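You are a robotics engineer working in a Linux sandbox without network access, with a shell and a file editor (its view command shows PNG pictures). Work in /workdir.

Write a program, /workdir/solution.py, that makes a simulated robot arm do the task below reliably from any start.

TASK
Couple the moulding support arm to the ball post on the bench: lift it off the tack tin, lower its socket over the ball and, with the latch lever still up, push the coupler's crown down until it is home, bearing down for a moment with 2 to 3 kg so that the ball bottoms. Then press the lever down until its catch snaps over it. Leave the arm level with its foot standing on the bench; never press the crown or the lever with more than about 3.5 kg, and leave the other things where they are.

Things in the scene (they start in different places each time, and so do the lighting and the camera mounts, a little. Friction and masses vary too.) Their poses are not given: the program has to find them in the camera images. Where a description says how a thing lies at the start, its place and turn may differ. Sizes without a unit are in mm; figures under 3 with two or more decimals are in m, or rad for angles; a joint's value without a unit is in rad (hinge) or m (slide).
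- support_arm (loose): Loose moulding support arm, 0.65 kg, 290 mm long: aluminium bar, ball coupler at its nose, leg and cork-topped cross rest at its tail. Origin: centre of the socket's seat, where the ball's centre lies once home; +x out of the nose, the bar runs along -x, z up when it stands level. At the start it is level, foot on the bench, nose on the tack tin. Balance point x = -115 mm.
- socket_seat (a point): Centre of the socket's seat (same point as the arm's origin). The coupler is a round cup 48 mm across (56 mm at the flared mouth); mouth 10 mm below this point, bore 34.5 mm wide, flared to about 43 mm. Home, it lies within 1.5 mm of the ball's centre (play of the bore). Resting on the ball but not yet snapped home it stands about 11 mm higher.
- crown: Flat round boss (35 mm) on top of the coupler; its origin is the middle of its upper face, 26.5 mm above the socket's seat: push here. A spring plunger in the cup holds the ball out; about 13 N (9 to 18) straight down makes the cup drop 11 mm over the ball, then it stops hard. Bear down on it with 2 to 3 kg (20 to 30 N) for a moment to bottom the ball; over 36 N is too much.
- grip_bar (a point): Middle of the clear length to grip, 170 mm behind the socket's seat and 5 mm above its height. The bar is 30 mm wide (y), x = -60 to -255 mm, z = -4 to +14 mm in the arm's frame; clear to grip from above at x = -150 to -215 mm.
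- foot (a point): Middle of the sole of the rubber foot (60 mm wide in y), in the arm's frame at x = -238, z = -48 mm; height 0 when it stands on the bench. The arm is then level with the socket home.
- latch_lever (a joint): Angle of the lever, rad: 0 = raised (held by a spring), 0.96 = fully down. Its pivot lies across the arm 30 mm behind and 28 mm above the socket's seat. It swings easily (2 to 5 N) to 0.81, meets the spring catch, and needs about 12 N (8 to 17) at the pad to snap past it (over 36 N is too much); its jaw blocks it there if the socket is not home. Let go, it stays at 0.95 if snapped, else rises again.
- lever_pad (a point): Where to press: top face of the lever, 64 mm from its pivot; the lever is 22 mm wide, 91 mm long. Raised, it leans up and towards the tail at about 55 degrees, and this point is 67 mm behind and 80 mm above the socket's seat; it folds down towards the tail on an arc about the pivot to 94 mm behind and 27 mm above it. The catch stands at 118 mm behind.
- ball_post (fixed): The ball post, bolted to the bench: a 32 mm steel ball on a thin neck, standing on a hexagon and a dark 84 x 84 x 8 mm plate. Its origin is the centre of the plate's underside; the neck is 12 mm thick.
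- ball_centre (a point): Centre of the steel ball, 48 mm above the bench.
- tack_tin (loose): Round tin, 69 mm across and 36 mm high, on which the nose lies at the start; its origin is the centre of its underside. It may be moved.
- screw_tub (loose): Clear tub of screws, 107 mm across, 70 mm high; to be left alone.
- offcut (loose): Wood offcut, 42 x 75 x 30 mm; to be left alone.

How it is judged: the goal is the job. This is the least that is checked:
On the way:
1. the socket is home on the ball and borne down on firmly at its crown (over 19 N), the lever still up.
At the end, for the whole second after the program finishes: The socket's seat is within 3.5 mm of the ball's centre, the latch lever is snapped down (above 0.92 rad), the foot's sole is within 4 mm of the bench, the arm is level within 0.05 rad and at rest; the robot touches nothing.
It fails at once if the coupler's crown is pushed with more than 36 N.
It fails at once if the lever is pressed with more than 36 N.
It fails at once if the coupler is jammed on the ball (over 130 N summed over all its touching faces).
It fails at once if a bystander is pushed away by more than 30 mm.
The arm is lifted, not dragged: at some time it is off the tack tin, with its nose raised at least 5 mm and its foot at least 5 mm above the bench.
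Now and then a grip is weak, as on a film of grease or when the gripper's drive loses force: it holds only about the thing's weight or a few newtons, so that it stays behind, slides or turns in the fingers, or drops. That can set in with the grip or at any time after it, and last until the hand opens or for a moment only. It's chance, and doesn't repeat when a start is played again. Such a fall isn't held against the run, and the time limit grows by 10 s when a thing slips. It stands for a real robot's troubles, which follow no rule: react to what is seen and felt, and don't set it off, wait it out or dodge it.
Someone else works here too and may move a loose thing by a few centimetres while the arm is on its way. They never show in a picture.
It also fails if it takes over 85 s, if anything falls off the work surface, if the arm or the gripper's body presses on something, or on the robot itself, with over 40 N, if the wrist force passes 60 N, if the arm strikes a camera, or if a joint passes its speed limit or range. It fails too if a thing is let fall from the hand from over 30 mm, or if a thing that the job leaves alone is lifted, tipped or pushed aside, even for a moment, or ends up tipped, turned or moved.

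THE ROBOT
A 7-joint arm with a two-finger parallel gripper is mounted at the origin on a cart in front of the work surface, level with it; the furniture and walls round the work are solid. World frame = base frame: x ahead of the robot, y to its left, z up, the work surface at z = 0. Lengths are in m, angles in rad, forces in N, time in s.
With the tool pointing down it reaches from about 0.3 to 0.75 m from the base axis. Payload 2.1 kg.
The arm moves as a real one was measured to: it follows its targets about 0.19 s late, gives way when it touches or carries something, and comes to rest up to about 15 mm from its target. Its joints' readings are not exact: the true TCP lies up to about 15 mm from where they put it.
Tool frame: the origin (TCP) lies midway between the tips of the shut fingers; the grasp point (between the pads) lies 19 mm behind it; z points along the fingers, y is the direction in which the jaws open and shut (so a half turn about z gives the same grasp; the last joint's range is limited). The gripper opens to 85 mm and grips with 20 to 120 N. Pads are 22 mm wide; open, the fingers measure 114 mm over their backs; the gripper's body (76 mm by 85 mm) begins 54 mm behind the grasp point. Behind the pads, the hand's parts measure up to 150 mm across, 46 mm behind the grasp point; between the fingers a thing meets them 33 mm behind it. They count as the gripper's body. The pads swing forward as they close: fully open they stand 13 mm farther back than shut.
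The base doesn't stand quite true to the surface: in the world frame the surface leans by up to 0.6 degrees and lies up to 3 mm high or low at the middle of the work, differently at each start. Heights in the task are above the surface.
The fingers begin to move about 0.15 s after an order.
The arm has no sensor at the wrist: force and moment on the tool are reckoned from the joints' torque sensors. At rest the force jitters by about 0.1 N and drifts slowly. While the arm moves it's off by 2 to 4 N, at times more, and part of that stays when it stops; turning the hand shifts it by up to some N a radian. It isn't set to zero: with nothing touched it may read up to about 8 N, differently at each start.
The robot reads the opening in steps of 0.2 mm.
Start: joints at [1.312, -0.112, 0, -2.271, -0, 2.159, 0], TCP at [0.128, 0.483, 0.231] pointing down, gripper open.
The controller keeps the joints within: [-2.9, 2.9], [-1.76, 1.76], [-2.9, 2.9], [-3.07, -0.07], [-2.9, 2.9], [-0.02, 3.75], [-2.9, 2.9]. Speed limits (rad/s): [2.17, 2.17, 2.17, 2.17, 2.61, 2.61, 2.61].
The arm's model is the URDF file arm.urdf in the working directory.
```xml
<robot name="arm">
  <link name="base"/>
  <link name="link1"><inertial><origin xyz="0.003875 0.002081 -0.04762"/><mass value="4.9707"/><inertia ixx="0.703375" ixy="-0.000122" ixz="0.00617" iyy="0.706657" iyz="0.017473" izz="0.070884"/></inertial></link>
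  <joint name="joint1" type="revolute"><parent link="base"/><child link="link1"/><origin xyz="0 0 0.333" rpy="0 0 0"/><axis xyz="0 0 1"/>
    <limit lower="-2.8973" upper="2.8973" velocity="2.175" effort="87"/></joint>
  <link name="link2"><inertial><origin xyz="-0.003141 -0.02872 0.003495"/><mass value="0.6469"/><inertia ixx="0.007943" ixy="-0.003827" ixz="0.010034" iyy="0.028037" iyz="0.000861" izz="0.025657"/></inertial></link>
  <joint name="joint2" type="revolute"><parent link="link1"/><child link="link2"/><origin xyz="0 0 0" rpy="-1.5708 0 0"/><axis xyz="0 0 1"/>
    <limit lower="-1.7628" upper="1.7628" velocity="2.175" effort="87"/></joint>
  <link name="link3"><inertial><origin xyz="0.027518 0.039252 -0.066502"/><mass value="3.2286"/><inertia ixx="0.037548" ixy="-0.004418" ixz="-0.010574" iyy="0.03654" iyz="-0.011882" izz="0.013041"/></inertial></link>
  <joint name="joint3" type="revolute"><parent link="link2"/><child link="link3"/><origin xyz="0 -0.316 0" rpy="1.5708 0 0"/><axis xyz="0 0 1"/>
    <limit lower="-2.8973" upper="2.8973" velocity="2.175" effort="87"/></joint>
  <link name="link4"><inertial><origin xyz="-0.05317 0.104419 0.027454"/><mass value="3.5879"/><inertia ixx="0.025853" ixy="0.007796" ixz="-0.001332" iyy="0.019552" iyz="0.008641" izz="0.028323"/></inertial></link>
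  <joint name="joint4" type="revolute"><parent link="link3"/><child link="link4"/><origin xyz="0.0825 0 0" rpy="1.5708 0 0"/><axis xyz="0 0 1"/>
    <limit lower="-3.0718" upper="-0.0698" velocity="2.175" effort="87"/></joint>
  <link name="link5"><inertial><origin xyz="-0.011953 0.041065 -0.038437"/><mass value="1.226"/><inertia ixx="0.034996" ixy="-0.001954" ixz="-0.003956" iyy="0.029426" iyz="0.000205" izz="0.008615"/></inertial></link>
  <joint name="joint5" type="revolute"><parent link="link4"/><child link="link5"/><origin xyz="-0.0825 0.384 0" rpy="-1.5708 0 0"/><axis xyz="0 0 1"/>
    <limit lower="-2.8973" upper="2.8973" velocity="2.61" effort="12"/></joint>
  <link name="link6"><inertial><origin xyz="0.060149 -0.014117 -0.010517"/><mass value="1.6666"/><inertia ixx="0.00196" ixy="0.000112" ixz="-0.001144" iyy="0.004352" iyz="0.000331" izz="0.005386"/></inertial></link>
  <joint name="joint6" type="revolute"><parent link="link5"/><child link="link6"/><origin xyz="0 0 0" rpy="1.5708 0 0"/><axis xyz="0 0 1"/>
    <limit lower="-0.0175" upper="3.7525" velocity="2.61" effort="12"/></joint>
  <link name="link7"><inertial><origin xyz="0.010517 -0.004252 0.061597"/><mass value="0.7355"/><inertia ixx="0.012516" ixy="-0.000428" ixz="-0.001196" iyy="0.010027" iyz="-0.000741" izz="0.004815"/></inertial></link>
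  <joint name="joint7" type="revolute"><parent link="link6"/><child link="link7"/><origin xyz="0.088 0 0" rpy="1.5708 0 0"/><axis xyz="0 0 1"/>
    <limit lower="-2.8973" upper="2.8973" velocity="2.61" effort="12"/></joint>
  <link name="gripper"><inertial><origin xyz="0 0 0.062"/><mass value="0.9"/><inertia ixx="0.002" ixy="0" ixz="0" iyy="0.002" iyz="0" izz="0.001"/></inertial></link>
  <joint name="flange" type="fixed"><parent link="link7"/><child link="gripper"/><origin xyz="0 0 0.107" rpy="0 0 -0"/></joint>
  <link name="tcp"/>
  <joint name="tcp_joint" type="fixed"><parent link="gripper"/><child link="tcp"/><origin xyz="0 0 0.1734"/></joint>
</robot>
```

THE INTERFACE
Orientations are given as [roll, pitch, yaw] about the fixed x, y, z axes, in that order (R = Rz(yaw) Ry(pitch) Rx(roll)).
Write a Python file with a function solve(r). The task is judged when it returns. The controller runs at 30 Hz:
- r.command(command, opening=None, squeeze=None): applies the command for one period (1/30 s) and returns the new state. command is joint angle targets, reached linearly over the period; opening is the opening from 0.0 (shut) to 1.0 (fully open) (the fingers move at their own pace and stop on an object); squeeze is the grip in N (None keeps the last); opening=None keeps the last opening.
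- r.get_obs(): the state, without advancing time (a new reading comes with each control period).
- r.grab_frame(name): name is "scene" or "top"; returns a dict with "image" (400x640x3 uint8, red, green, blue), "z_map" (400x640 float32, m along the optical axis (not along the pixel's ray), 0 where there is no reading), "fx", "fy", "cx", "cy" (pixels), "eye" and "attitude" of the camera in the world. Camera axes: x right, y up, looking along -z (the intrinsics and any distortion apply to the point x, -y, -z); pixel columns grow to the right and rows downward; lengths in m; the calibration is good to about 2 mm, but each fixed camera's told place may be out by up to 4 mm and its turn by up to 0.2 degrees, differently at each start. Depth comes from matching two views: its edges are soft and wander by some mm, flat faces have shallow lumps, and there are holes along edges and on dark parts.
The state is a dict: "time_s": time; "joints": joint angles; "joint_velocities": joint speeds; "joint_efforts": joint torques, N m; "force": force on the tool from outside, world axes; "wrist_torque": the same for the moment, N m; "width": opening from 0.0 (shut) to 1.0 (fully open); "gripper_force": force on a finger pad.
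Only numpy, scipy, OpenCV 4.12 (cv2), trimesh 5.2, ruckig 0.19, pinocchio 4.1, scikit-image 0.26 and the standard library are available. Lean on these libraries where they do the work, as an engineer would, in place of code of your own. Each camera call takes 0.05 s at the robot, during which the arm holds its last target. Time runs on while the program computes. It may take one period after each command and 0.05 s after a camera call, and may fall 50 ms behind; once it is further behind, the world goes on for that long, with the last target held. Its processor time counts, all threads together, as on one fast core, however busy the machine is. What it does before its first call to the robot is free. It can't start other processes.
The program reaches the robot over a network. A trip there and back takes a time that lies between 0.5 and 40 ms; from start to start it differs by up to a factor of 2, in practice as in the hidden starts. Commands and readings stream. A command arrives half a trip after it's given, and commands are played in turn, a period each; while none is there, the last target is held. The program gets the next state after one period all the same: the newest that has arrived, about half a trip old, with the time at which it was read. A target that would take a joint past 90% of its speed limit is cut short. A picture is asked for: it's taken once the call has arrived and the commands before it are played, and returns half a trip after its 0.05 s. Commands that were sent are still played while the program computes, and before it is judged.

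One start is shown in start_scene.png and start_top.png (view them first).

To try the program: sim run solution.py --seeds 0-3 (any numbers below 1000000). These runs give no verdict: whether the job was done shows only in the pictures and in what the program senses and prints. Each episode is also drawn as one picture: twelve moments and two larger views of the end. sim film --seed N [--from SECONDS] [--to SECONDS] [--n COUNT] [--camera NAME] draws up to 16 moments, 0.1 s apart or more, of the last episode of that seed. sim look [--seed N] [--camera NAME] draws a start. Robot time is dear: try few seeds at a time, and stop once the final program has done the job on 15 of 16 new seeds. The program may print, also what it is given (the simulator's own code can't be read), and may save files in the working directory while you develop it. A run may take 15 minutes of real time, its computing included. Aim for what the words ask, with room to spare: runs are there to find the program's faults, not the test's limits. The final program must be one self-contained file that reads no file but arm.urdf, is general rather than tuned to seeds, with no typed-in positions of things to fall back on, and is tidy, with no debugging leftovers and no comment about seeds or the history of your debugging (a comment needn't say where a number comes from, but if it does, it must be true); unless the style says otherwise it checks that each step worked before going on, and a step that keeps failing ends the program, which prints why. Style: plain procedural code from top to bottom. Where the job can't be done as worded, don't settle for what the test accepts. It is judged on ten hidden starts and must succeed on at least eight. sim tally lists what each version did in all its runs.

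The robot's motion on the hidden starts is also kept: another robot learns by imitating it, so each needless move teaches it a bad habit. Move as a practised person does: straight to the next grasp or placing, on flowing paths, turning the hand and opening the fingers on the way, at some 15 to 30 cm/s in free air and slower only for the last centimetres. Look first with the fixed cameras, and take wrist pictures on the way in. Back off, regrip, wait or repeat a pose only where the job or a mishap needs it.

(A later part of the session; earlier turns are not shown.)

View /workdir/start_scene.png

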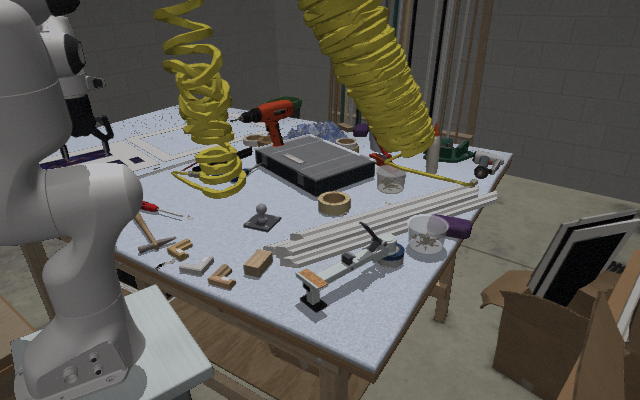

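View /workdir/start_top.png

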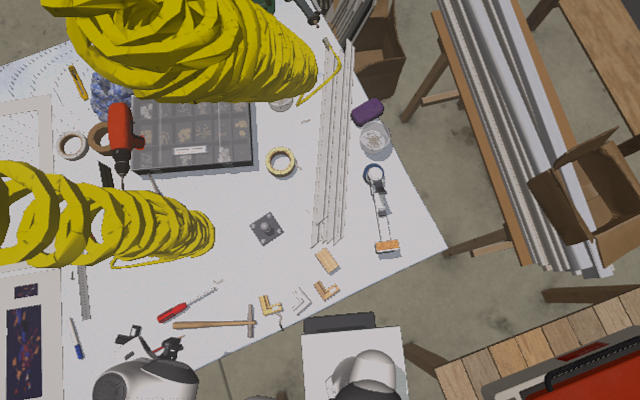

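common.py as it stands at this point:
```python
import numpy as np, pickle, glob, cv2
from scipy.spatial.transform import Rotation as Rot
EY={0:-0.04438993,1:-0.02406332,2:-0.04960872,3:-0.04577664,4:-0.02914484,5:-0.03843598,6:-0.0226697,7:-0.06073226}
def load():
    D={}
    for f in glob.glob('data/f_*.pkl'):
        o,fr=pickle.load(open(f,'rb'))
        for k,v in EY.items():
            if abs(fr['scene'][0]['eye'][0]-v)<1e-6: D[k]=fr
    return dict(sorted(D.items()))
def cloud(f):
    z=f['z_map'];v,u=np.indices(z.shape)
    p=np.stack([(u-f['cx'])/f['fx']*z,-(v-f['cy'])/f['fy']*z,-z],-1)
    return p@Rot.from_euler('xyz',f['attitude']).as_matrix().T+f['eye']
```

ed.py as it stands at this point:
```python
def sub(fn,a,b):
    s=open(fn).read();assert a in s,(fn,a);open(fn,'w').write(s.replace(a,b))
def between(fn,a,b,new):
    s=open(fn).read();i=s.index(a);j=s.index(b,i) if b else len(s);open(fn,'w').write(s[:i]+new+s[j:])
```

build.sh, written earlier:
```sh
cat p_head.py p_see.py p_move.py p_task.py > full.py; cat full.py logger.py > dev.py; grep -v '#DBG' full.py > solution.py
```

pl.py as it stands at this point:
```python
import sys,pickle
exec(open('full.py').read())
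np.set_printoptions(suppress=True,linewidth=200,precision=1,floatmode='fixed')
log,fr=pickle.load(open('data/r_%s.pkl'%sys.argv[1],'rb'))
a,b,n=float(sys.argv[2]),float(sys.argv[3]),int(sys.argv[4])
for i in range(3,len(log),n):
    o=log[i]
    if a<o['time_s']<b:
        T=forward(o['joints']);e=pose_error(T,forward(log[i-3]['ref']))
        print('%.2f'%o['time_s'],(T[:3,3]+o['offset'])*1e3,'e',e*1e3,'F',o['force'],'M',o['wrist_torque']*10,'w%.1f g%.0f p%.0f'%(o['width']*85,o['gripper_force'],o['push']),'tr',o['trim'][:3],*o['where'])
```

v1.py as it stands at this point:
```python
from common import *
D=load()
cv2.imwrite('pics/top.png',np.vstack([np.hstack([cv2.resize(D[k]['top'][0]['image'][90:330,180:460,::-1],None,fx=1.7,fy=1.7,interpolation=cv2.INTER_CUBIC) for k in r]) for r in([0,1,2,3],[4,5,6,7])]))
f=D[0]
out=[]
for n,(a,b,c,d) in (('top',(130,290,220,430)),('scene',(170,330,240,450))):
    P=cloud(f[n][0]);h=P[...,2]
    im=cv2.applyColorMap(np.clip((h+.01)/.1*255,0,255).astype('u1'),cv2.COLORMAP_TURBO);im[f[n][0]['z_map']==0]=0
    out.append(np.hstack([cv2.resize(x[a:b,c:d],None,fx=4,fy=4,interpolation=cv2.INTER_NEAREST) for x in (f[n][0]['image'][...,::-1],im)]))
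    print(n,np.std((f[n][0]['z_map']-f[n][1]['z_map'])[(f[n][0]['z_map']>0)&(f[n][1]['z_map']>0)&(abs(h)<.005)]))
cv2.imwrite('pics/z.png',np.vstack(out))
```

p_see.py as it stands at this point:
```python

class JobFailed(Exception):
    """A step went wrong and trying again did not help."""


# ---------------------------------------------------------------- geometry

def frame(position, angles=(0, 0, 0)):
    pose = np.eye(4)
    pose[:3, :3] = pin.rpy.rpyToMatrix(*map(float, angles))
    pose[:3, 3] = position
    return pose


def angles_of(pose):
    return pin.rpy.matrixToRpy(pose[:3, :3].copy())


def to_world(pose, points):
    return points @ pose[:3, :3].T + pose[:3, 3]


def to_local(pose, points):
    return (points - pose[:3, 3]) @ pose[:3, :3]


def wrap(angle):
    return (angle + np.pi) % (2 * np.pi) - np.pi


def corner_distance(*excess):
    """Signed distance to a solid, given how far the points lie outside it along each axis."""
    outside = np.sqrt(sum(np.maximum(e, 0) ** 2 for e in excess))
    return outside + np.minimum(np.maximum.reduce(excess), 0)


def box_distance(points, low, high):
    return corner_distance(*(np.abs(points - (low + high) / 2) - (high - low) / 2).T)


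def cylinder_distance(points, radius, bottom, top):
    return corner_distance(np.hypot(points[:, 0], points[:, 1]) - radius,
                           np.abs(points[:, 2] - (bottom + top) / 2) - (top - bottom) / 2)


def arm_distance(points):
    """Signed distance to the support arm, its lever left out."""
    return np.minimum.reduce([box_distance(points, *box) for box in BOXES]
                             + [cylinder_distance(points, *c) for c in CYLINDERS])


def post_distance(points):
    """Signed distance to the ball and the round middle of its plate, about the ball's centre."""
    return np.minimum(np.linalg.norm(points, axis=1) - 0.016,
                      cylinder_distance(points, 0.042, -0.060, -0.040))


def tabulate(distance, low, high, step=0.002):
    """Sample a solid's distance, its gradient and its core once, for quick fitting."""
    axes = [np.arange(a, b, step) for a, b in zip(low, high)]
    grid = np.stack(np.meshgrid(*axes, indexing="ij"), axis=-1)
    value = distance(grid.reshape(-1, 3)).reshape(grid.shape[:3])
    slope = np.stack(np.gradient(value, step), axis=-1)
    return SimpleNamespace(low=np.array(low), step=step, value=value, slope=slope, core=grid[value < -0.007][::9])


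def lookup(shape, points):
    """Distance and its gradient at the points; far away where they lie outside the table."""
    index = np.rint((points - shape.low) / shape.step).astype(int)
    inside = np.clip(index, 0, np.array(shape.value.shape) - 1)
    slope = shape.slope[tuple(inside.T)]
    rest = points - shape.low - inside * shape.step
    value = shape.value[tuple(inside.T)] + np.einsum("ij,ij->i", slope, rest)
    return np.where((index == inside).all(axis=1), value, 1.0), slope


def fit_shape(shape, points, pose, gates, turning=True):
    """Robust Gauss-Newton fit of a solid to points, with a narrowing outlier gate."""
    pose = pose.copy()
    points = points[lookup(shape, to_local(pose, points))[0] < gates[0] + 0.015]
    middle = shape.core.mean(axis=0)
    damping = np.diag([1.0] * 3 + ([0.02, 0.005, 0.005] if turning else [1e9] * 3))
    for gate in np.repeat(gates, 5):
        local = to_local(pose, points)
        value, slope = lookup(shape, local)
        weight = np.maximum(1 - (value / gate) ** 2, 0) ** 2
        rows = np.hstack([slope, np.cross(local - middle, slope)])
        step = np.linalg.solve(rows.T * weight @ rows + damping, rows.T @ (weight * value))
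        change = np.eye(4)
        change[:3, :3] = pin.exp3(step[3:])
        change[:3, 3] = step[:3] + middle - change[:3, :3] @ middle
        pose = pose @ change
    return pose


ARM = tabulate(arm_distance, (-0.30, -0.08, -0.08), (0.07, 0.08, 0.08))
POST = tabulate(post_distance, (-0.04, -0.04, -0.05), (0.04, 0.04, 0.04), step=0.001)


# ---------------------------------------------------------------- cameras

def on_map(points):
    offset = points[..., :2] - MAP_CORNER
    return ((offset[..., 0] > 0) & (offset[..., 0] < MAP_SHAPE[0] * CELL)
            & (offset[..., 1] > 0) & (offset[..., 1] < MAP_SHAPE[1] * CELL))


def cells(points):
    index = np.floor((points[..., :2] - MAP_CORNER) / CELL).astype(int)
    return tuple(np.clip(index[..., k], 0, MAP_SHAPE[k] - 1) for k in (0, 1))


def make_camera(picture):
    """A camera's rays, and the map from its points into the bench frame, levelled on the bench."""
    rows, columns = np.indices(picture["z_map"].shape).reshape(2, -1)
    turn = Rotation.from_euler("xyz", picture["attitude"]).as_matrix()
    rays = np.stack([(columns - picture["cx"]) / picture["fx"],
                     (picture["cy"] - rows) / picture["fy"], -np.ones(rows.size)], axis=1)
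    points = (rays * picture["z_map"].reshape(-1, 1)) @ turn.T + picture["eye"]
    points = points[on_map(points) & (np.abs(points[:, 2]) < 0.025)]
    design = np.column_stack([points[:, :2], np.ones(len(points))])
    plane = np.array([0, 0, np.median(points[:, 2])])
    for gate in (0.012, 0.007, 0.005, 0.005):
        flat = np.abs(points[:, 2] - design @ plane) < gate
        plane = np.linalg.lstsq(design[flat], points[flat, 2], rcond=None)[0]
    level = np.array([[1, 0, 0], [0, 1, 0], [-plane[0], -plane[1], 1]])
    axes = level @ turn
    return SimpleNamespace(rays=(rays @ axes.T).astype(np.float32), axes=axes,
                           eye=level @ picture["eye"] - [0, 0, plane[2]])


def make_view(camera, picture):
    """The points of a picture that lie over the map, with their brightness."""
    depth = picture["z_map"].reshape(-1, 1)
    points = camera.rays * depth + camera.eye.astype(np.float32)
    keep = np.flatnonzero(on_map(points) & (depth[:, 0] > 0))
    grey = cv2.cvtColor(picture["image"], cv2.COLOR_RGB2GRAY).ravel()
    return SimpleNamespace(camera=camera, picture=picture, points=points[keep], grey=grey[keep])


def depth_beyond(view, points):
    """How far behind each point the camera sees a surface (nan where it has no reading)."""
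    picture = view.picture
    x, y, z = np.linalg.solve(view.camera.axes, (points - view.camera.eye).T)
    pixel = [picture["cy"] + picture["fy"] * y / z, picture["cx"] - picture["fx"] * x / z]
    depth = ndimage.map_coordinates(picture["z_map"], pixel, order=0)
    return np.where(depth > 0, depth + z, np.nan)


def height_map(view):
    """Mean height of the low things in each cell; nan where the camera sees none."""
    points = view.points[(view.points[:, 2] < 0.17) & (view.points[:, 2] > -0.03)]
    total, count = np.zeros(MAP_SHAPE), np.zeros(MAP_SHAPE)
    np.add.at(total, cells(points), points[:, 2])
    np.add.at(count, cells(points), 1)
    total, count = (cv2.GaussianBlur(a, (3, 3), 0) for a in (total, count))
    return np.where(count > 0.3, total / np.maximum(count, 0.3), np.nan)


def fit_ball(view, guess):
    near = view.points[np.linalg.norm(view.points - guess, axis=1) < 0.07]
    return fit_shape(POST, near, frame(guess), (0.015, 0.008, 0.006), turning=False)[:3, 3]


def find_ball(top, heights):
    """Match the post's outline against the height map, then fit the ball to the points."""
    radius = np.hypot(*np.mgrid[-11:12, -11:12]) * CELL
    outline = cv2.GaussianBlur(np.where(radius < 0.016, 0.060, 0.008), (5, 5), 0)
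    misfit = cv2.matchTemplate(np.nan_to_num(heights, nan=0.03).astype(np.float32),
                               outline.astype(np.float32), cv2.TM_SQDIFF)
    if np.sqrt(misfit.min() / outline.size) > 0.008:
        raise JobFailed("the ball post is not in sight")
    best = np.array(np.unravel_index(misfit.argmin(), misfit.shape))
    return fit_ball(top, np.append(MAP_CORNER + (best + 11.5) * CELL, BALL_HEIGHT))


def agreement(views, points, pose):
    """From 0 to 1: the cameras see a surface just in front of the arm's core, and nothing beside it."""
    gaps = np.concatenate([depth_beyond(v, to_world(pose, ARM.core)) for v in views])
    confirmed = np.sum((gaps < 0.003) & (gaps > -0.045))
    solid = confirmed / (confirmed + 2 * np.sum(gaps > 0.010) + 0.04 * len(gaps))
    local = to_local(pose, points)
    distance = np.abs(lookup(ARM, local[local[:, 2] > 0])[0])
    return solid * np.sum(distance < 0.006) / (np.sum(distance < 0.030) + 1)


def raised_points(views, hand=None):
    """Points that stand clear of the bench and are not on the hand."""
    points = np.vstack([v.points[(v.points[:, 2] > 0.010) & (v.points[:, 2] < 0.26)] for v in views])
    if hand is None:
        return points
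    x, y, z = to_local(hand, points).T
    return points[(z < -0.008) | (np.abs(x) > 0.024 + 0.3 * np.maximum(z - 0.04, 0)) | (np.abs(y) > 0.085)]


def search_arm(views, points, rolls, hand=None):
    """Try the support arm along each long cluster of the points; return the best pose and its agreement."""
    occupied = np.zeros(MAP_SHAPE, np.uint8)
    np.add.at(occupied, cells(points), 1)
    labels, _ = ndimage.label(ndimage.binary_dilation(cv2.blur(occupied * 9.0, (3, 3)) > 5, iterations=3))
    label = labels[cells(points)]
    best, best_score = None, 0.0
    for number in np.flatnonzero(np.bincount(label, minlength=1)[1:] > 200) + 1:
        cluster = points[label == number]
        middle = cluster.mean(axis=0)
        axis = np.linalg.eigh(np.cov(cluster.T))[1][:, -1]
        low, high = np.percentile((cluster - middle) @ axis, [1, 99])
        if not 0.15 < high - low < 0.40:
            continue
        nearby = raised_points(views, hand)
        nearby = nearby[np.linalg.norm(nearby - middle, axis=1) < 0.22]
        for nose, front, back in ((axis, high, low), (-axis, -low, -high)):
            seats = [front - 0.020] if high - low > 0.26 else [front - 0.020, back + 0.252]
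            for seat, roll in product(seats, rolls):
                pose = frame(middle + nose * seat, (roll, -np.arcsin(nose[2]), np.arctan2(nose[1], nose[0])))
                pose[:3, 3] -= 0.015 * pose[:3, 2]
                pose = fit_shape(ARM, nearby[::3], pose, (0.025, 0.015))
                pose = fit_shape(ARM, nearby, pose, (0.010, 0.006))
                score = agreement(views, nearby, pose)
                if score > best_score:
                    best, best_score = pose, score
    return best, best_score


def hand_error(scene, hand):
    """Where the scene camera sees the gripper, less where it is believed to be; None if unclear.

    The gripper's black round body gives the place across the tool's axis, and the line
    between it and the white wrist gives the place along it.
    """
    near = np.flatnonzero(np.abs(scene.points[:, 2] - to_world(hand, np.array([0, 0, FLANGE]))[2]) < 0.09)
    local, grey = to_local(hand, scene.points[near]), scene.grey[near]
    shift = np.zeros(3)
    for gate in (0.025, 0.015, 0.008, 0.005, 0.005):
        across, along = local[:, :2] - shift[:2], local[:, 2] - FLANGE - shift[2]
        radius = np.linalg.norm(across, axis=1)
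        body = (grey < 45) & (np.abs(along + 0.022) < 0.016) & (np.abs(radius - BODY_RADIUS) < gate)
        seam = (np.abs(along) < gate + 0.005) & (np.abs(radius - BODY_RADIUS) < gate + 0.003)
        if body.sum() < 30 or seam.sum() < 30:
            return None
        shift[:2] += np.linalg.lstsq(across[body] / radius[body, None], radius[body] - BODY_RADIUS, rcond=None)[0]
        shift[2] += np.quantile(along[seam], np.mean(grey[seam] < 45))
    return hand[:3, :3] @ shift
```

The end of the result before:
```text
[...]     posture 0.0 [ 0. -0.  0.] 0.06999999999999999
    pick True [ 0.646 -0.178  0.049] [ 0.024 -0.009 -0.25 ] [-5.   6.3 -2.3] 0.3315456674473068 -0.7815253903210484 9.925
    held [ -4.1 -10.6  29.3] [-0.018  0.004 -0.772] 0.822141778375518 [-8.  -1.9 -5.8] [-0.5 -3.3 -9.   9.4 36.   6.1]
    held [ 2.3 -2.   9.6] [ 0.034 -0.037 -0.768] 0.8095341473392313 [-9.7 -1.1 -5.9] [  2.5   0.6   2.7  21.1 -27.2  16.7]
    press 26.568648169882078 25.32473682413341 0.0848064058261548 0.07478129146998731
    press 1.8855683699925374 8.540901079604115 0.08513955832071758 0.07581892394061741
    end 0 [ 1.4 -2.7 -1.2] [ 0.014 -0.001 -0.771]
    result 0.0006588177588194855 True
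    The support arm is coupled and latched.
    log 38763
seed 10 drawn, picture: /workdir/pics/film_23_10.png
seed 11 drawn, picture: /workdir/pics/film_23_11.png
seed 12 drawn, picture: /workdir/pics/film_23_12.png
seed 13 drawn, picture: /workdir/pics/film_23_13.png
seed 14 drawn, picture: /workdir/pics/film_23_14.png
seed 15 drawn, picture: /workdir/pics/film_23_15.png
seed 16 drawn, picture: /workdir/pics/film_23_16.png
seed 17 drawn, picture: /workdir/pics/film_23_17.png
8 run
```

```bash
cd /workdir; python pl.py 38763 5.3 8.5 2; cat > t5.py <<'E'
from common import *
exec(open('full.py').read())
np.set_printoptions(suppress=True,linewidth=200,precision=1)
rows=[]
for tag in('53468','31985','41143','59282'):
    log,fr=pickle.load(open('data/r_%s.pkl'%tag,'rb'));cam=make_camera(fr[0][2]);row=[]
    for n,i,f in fr[6:]:
        if n!='scene': continue
        v=make_view(cam,f);H=forward(log[i-1]['joints']);c=to_world(H,np.array([0,0,.12]));x,y,z=np.linalg.solve(cam.axes,c-cam.eye)
        u,w=int(f['cx']-f['fx']*x/z),int(f['cy']+f['fy']*y/z)
        im=f['image'][w-55:w+55,u-28:u+28,::-1].copy();im2=im.copy();im2[f['z_map'][w-55:w+55,u-28:u+28]==0]=(0,0,255)
        row.append(cv2.resize(np.hstack([im,im2]),None,fx=4,fy=4,interpolation=0))
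    rows.append(np.hstack(row[:4]))
cv2.imwrite('pics/z.png',np.vstack(rows))
E
python t5.py
```

View /workdir/pics/z.png

```text
5.33 [ 481.1 -136.1   33.7] e [-1.5  1.3  0.2  0.4  1.4  1.9] F [ 6.2 -0.7 -2.0] M [ 4.5 11.0 10.7] w46.3 g0 p0 tr [-0.6 -0.2  0.3] pick
5.39 [ 481.1 -136.1   33.7] e [-1.5  1.3  0.1  0.4  1.5  1.9] F [ 5.9 -0.8 -1.9] M [ 4.4 11.0 10.7] w36.5 g0 p0 tr [-0.6 -0.2  0.2] pick
5.46 [ 481.4 -137.2   34.6] e [-1.2  0.3  1.0 -0.6  0.2  0.8] F [ 5.5 -2.4 -6.4] M [-0.3 10.7 11.4] w28.2 g111 p0 tr [-0.6 -0.2  0.2] pick
5.53 [ 481.4 -137.2   34.5] e [-1.2  0.3  0.9 -0.5  0.3  0.8] F [ 4.8 -1.7 -2.2] M [ 5.7 13.8 10.3] w28.2 g112 p0 tr [-0.5 -0.2  0.1] carry
5.59 [ 481.4 -137.2   34.5] e [-1.2  0.3  0.9 -0.5  0.3  0.8] F [ 4.2 -1.4 -1.7] M [ 7.0 13.2 10.2] w28.2 g111 p0 tr [-0.3 -0.3 -0.1] carry
5.66 [ 481.5 -137.2   34.6] e [-1.2  0.3  0.9 -0.6  0.1  0.8] F [ 5.7 -1.5 -6.3] M [ 5.8  9.6 10.3] w28.2 g111 p0 tr [-0.1 -0.4 -0.2] carry
5.72 [ 481.8 -137.3   35.2] e [-0.8  0.2  0.6 -0.9 -1.0  0.8] F [ 4.8 -0.3 -7.4] M [ 7.2 11.6 10.7] w29.0 g55 p0 tr [-0.0 -0.4 -0.3] carry
5.79 [ 483.2 -137.7   38.1] e [ 0.6 -0.2  1.0 -2.3 -5.7  0.8] F [ 5.1 -0.4 -7.5] M [6.3 9.9 9.6] w29.2 g42 p0 tr [ 0.1 -0.4 -0.3] carry
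5.86 [ 484.5 -138.1   44.1] e [  1.9  -0.6   2.4  -3.5 -10.1   0.8] F [ 5.8  0.9 -6.5] M [ 2.6 11.2  9.3] w29.2 g34 p0 tr [ 0.1 -0.5 -0.3] carry
5.92 [ 485.5 -138.4   52.8] e [  2.9  -0.9   4.3  -4.6 -13.5   0.8] F [ 6.3 -1.0 -5.1] M [ 1.0 12.6 10.8] w29.2 g25 p0 tr [ 0.2 -0.5 -0.4] carry
5.99 [ 486.1 -138.5   63.2] e [  3.5  -1.1   6.2  -5.3 -16.2   0.8] F [ 7.1 -0.9 -1.9] M [ 2.3 15.3 12.7] w27.0 g0 p0 tr [ 0.2 -0.5 -0.5] carry
6.06 [ 486.9 -138.4   74.4] e [  4.4  -1.5   8.4  -6.3 -19.6   1.7] F [ 7.2  0.3 -1.8] M [ 1.6 12.4 10.8] w16.4 g0 p0 tr [ 0.3 -0.5 -0.8] set_fingers
6.12 [ 487.4 -136.9   84.5] e [  5.5  -2.1  10.4  -6.9 -22.1   2.2] F [5.7 0.3 1.6] M [ 2.7 11.3  9.4] w5.7 g0 p0 tr [ 0.4 -0.5 -1.7] set_fingers
6.19 [ 487.9 -135.6   88.8] e [  6.0  -0.8  14.6  -7.4 -23.9   3.3] F [6.1 1.1 1.1] M [ 2.6 11.0  9.4] w1.8 g0 p0 tr [ 0.5 -0.6 -2.9] set_fingers
6.26 [ 486.6 -135.2   86.8] e [  4.8  -0.4  12.7  -6.3 -20.0   3.4] F [ 6.0 -0.1  0.1] M [ 0.8 11.1  9.4] w11.0 g0 p0 tr [ 0.7 -0.7 -4.4] set_fingers
6.33 [ 484.0 -134.4   81.9] e [  2.1   0.3   7.8  -3.5 -10.5   3.4] F [ 6.3  0.2 -0.1] M [-0.2 13.0 10.0] w21.1 g0 p0 tr [ 0.8 -0.9 -5.7] set_fingers
6.39 [ 481.3 -133.6   76.3] e [-0.6  1.2  2.2 -0.5  0.1  3.4] F [ 6.9 -0.5 -1.3] M [ 3.3 13.2 12.0] w30.9 g0 p0 tr [ 1.0 -1.0 -6.4] set_fingers
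6.46 [ 478.7 -132.9   71.2] e [-3.1  1.9 -3.0  2.4 10.0  3.4] F [ 8.0 -1.1 -1.9] M [ 5.3 14.7 14.1] w40.8 g0 p0 tr [ 1.1 -1.1 -6.5] let_go
6.53 [ 476.8 -132.3   67.2] e [-5.1  2.4 -6.9  4.5 17.5  3.5] F [ 6.9 -1.6 -1.9] M [ 5.5 14.1 13.5] w50.6 g0 p0 tr [ 1.2 -1.2 -6.2] let_go
6.59 [ 476.2 -132.2   66.0] e [-5.7  2.6 -8.9  5.2 19.9  3.5] F [ 6.6 -0.8 -2.7] M [ 5.1 14.8 13.0] w59.1 g0 p0 tr [ 1.2 -1.3 -5.9] let_go
6.66 [ 477.0 -132.4   69.4] e [-4.9  2.4 -9.9  4.5 17.5  3.5] F [ 7.3 -1.2 -5.2] M [ 7.6 12.6 13.5] w59.5 g0 p0 tr [ 1.2 -1.3 -5.8] let_go
6.72 [ 477.5 -132.6   79.2] e [ -4.4   2.2 -10.7   4.8  18.1   3.4] F [ 6.7 -1.4 -4.0] M [ 5.9 12.8 12.8] w59.5 g0 p0 tr [ 1.2 -1.3 -5.7] let_go
6.79 [ 478.4 -132.8   94.9] e [ -3.4   2.0 -10.9   5.0  19.0   3.4] F [ 5.4 -0.6 -3.6] M [5.8 9.2 9.7] w59.5 g0 p0 tr [ 1.2 -1.3 -5.6] let_go
6.86 [ 479.9 -133.2  113.3] e [ -2.0   1.5 -10.3   4.8  18.3   3.4] F [ 6.9 -1.0 -2.5] M [ 6.3 11.9 12.5] w59.5 g0 p0 tr [ 1.2 -1.3 -5.5] let_go
6.92 [ 481.1 -133.6  132.1] e [-0.8  1.2 -9.5  4.6 17.3  3.4] F [ 7.9 -2.3 -4.0] M [11.3 12.1 15.1] w59.5 g0 p0 tr [ 1.2 -1.3 -5.4] let_go
6.99 [ 481.9 -133.8  150.4] e [ 0.1  1.0 -9.1  4.4 16.5  3.3] F [ 7.5 -1.6 -4.1] M [11.3 10.6 13.5] w59.5 g0 p0 tr [ 1.1 -1.3 -5.3] let_go
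7.06 [ 482.6 -134.0  166.0] e [ 0.7  0.8 -8.9  4.0 14.9  3.4] F [ 8.4 -1.5 -1.5] M [ 9.4 13.4 15.2] w59.5 g0 p0 tr [ 0.9 -1.3 -5.0] let_go
7.12 [ 483.3 -134.2  176.4] e [ 1.4  0.6 -8.8  3.2 12.2  3.4] F [ 7.8 -1.4  0.8] M [ 5.4 13.6 13.8] w59.5 g0 p0 tr [ 0.4 -1.2 -4.4] let_go
7.19 [ 483.6 -134.3  180.5] e [ 1.7  0.5 -8.8  2.5  9.6  3.3] F [ 7.3 -1.9 -1.3] M [ 8.1 12.0 13.4] w59.5 g0 p0 tr [-0.2 -1.1 -3.5] let_go
7.26 [ 483.6 -134.4  181.4] e [ 1.7  0.4 -8.6  2.1  8.5  3.2] F [ 7.3 -1.9 -2.3] M [ 7.7 11.7 13.3] w59.5 g0 p0 tr [-0.8 -1.1 -2.5] let_go
7.42 [ 483.6 -134.7  181.9] e [ 1.8  0.0 -8.1  1.9  7.6  2.5] F [ 7.4 -1.5 -2.7] M [ 7.6 12.3 13.5] w59.5 g0 p0 tr [-1.4 -1.0 -1.6] pick
7.49 [ 483.7 -134.9  182.1] e [ 1.8 -0.1 -7.9  1.8  7.2  2.2] F [ 7.4 -1.4 -2.8] M [ 7.6 12.6 13.5] w59.5 g0 p0 tr [-1.9 -0.9 -0.8] pick
7.56 [ 483.6 -135.0  182.1] e [ 1.7 -0.2 -7.5  1.7  7.2  2.0] F [ 7.5 -1.4 -2.9] M [ 7.5 12.5 13.2] w59.5 g0 p0 tr [-2.4 -0.8 -0.1] pick
7.62 [ 483.2 -135.1  181.7] e [ 1.3 -0.3 -6.3  1.9  7.7  1.6] F [ 7.5 -1.6 -1.7] M [ 6.7 12.7 13.3] w59.5 g0 p0 tr [-2.7 -0.7  0.4] pick
7.69 [ 482.8 -135.1  180.1] e [ 0.8 -0.2 -4.4  1.7  6.8  1.2] F [ 7.2 -2.2 -1.1] M [ 7.3 12.8 13.5] w59.5 g0 p0 tr [-2.9 -0.6  0.7] pick
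7.76 [ 482.4 -135.2  176.3] e [ 0.3 -0.3 -2.4  0.9  4.4  0.5] F [ 6.4 -2.2  0.7] M [ 4.3 12.8 12.2] w59.5 g0 p0 tr [-3.0 -0.6  0.8] pick
7.83 [ 482.1 -135.3  170.1] e [-0.1 -0.3 -0.8  0.2  1.9 -0.2] F [ 6.2 -0.8 -0.5] M [ 3.6 11.7 10.8] w59.5 g0 p0 tr [-3.1 -0.6  0.9] pick
7.89 [ 481.8 -135.4  162.2] e [-0.6 -0.2  0.2 -0.3  0.2 -0.8] F [ 6.2 -0.1  0.7] M [-0.3 12.7  9.9] w59.5 g0 p0 tr [-3.1 -0.6  0.9] pick
7.96 [ 481.4 -135.4  153.3] e [-1.1 -0.1  0.7 -0.5 -0.6 -1.4] F [ 6.6 -0.6  0.0] M [ 1.2 14.0 11.7] w59.5 g0 p0 tr [-3.1 -0.6  0.9] pick
8.03 [ 481.2 -135.4  144.0] e [-1.6  0.0  0.7 -0.6 -0.8 -1.9] F [ 6.7 -1.2 -0.0] M [ 2.8 13.8 12.1] w59.5 g0 p0 tr [-3.0 -0.6  0.8] pick
8.09 [ 481.1 -135.5  134.6] e [-1.8  0.1  0.6 -0.6 -0.9 -2.4] F [ 7.2 -1.0 -0.1] M [ 2.1 14.7 12.6] w59.5 g0 p0 tr [-2.9 -0.6  0.8] pick
8.16 [ 481.2 -135.6  125.2] e [-1.9  0.2  0.5 -0.7 -0.9 -2.8] F [ 7.5 -1.7  1.0] M [ 1.8 16.0 13.6] w59.5 g0 p0 tr [-2.8 -0.6  0.8] pick
8.22 [ 481.3 -135.6  115.9] e [-2.0  0.3  0.3 -0.6 -0.5 -3.1] F [ 7.0 -1.4 -0.0] M [ 2.3 14.8 12.8] w59.5 g0 p0 tr [-2.7 -0.6  0.8] pick
8.29 [ 481.4 -135.7  107.7] e [-2.1  0.4  0.2 -0.4  0.2 -3.6] F [ 7.7 -1.7 -1.2] M [ 4.5 15.4 14.4] w59.5 g0 p0 tr [-2.6 -0.7  0.8] pick
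8.36 [ 481.3 -135.6  101.3] e [-2.2  0.5  0.2 -0.1  1.2 -3.7] F [ 7.4 -2.0 -1.5] M [ 4.9 15.0 14.3] w59.5 g0 p0 tr [-2.4 -0.7  0.7] pick
8.43 [ 481.3 -135.6   97.3] e [-2.3  0.6  0.3  0.2  2.4 -3.8] F [ 7.1 -1.2 -1.2] M [ 2.7 14.3 12.7] w59.5 g0 p0 tr [-2.1 -0.8  0.7] pick
8.49 [ 481.3 -135.7   95.4] e [-2.3  0.6  0.4  0.4  2.9 -4.0] F [ 7.0 -1.0 -0.5] M [ 2.1 14.2 12.3] w59.5 g0 p0 tr [-1.8 -0.9  0.6] pick
```

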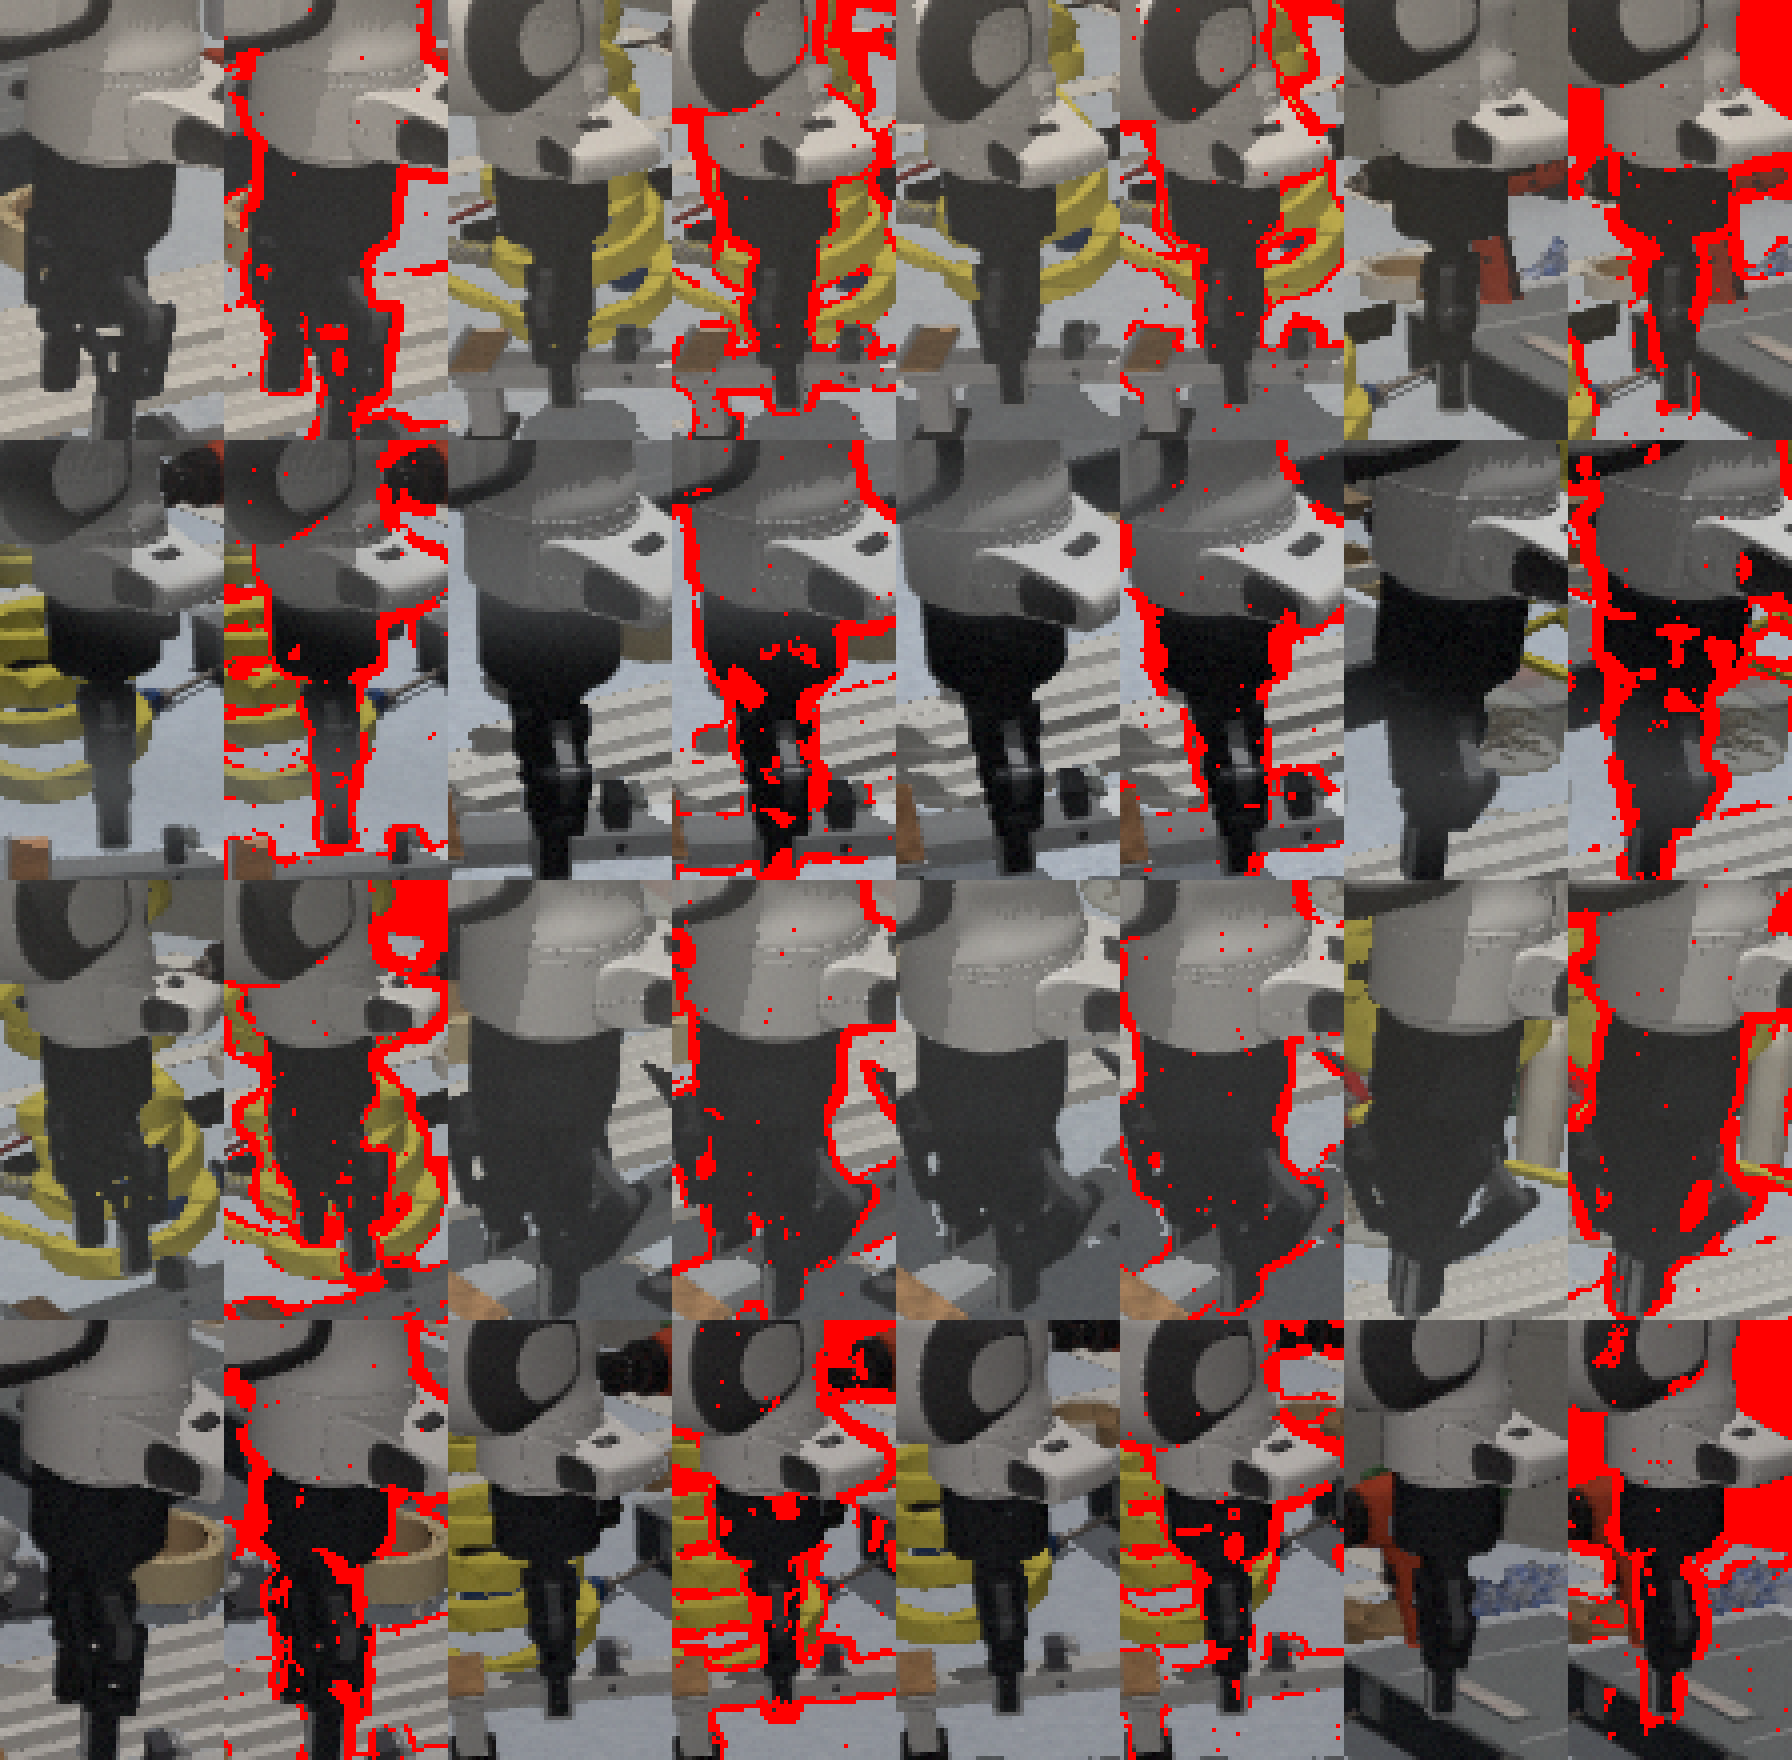

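```bash
cd /workdir; python - <<'E'
from ed import *
between('p_see.py','    shift = np.zeros(3)\n    for gate in (0.025',None,'''    across, along = local[:, :2], local[:, 2] - FLANGE
    for gate in (0.025, 0.015, 0.008, 0.005, 0.005):
        radius = np.linalg.norm(across, axis=1)
        body = (np.abs(along + 0.024) < 0.013) & (np.abs(radius - BODY_RADIUS) < gate)
        seam = (np.abs(radius - BODY_RADIUS) < 0.008) & (np.abs(along) < 0.03)
        if body.sum() < 25 or seam.sum() < 60:
            return None
        across = across - np.linalg.lstsq(across[body] / radius[body, None], radius[body] - BODY_RADIUS, rcond=None)[0]
        if gate == 0.008:
            levels = np.arange(-0.022, 0.022, 0.0005)
            distance = (along[seam] - levels[:, None]) / 0.003
            above, below = (np.exp(-(distance - side) ** 2) * (distance * side > 0) for side in (1, -1))
            contrast = (above @ grey[seam] + 1e-3) / (above.sum(axis=1) + 0.1) - (below @ grey[seam] + 10) / (below.sum(axis=1) + 0.1)
            along = along - levels[contrast.argmax()]
    return hand[:3, :3] @ (local[0] - [*across[0], along[0] + FLANGE])

''')
E
sh build.sh; cat > t6.py <<'E'
from common import *
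exec(open('full.py').read())
np.set_printoptions(suppress=True,linewidth=220,precision=1)
for fn in sorted(glob.glob('data/r_*')):
    log,fr=pickle.load(open(fn,'rb'));cam=make_camera(fr[0][2]);E=[]
    for n,i,f in fr[6:]:
        if n!='scene': continue
        e=hand_error(make_view(cam,f),forward(log[i-1]['joints']));E.append(e*1e3 if e is not None else np.full(3,np.nan))
    k=max(range(len(log)),key=lambda i:log[i]['push'])
    print(fn[7:12],*E,'touch z %.1f'%(74.5-forward(log[k]['joints'])[2,3]*1e3))
for fn in sorted(glob.glob('data/r_*')):
    log,fr=pickle.load(open(fn,'rb'));m=[];F=[]
    for o in log:
        if o['where']==['carry']:
            H=forward(o['joints']);M=o['wrist_torque']+np.cross(H[:3,2]*(FLANGE-PAD_DEPTH),o['force']);m.append(M@H[:3,1]);F.append(o['force'][2])
    print(fn[7:12],np.round(np.convolve(m,np.ones(3)/3,'valid')[::3]*100).astype(int))
E
OMP_NUM_THREADS=1 python t6.py
```

```text
24063 [-5.   2.3 -2.5] [-2.9  2.9 -1.6] [-3.5  4.5 -1.2] [-2.5  8.  -4.2] touch z -4.7
31985 [-8.3 -0.4 -3. ] [-6.2  4.3  0.8] [-5.   3.4 -0.6] [-3.6  5.5 -7. ] touch z -7.8
35505 [-8.   0.7 -6.2] [-7.7  6.2 -2.2] [-7.6  5.8 -2.5] [-6.5  8.3 -4.6] touch z -4.4
38435 [-8.2 -1.8 -4.5] [-4.1  4.8  0.4] [-4.8  4.3  1.6] [-2.6  6.9 -3. ] touch z -1.9
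38763 [-4.7  6.2 -2.5] [-3.9  6.  -4. ] [-5.   6.2 -2.5] [-8.2 -1.8 -4.6] [-9.9 -1.1 -3.9] [-8.9  2.6 -6.1] touch z -6.2
41143 [-9.5  3.6 -2. ] [-4.  10.6  1.4] [-3.7 10.5 -0.8] [-3.  11.3 -6. ] touch z -5.7
44389 [-5.2  4.2 -4.5] [-6.5  0.  -5.1] [-6.6  2.  -4.6] [-7.8  1.1 -2.6] touch z -8.8
47532 [-4.8  2.2 -3.5] [-2.5  5.9 -2.1] [-3.1  6.6 -1.7] [ 0.7  7.7 -8. ] touch z -9.0
53468 [-2.7  5.1 -5. ] [-6.6 -0.2 -5.1] [-5.8  0.1 -4.6] [-6.   0.7 -6.5] touch z -6.9
59282 [-11.2   2.5  -1. ] [-15.1  -2.8  -1.3] [-14.9  -5.    1.2] [-13.8  -1.4  -3.1] touch z -2.2
60732 [-4.5  3.6 -5.5] [-2.8  5.7  1.4] [-6.2  8.   1.7] [-1.3  8.7 -1.1] touch z -3.9
63496 [-4.7  2.   3. ] [-6.9 -5.4 -3.1] [-5.8 -4.8 -1.2] [-3.4 -2.5 -3. ] touch z -3.6
24063 [-48 -44 -16 -13  -8 -12  -7 -12 -21 -14 -28 -16 -11 -22 -14  -8 -22 -22 -17  16   3  -5   0   6  18]
31985 [ 28  17  11 -13  56  40  39  43  27  25  37  32  46  49  30  36  44  65  45  49  86 111  73  86  83]
35505 [15 13 21 21 25 23 23 32 13 22 25 26 45 40 38  7 29 23 37 47 61 53 28 13 24 42 68 77]
38435 [-82 -81 -60 -45 -57 -72 -62 -31 -37 -30 -40 -67 -77 -71 -66 -54 -37 -46 -57 -41 -60 -39 -40 -48 -65 -57 -54 -54]
38763 [216 199 196 196 245 227 194 210 231 250 283 312 265 275 292 293 305 304 290 315 321 300 298 361 318 309 306 292 304 277 230 260 267 252 267]
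41143 [ 52  40  67  86  94  86  81  89  99  82  84 100  93  86  92  82 103  97  96 109  98 100  80  74  94  99  95  94  85  79]
44389 [19  7 31 35 34 35 34 33 36 29 33 34 33 38 36 41 38 40 41 37 42 44 38 39 40 40 37]
47532 [ 51  51  76  80  78  73  68  76  79  97  93  90  85  85  84  87  85  84  95  92 102  99  98  95  88]
53468 [ 69  60  83  89 103 134 125 120 106 119 132 152 126 103 114 105 103 123 121 100 103  61 100 113  84  84  83  75]
59282 [-33 -46 -20 -20 -20 -15 -15 -22 -40 -63 -53 -39 -35 -52 -57 -37 -33 -33 -51 -60 -40 -35 -31 -28 -26 -28]
60732 [24 24 55 57 54 49 41 47 47 45 51 53 58 52 59 54 58 54 56 59 57 50 52 51 52]
63496 [29 19 37 38 63 48 29 41 59 69 72 47 66 52 75 89 88 89 55 58 54 69 69 86 79 70 80 64 73 74]
```

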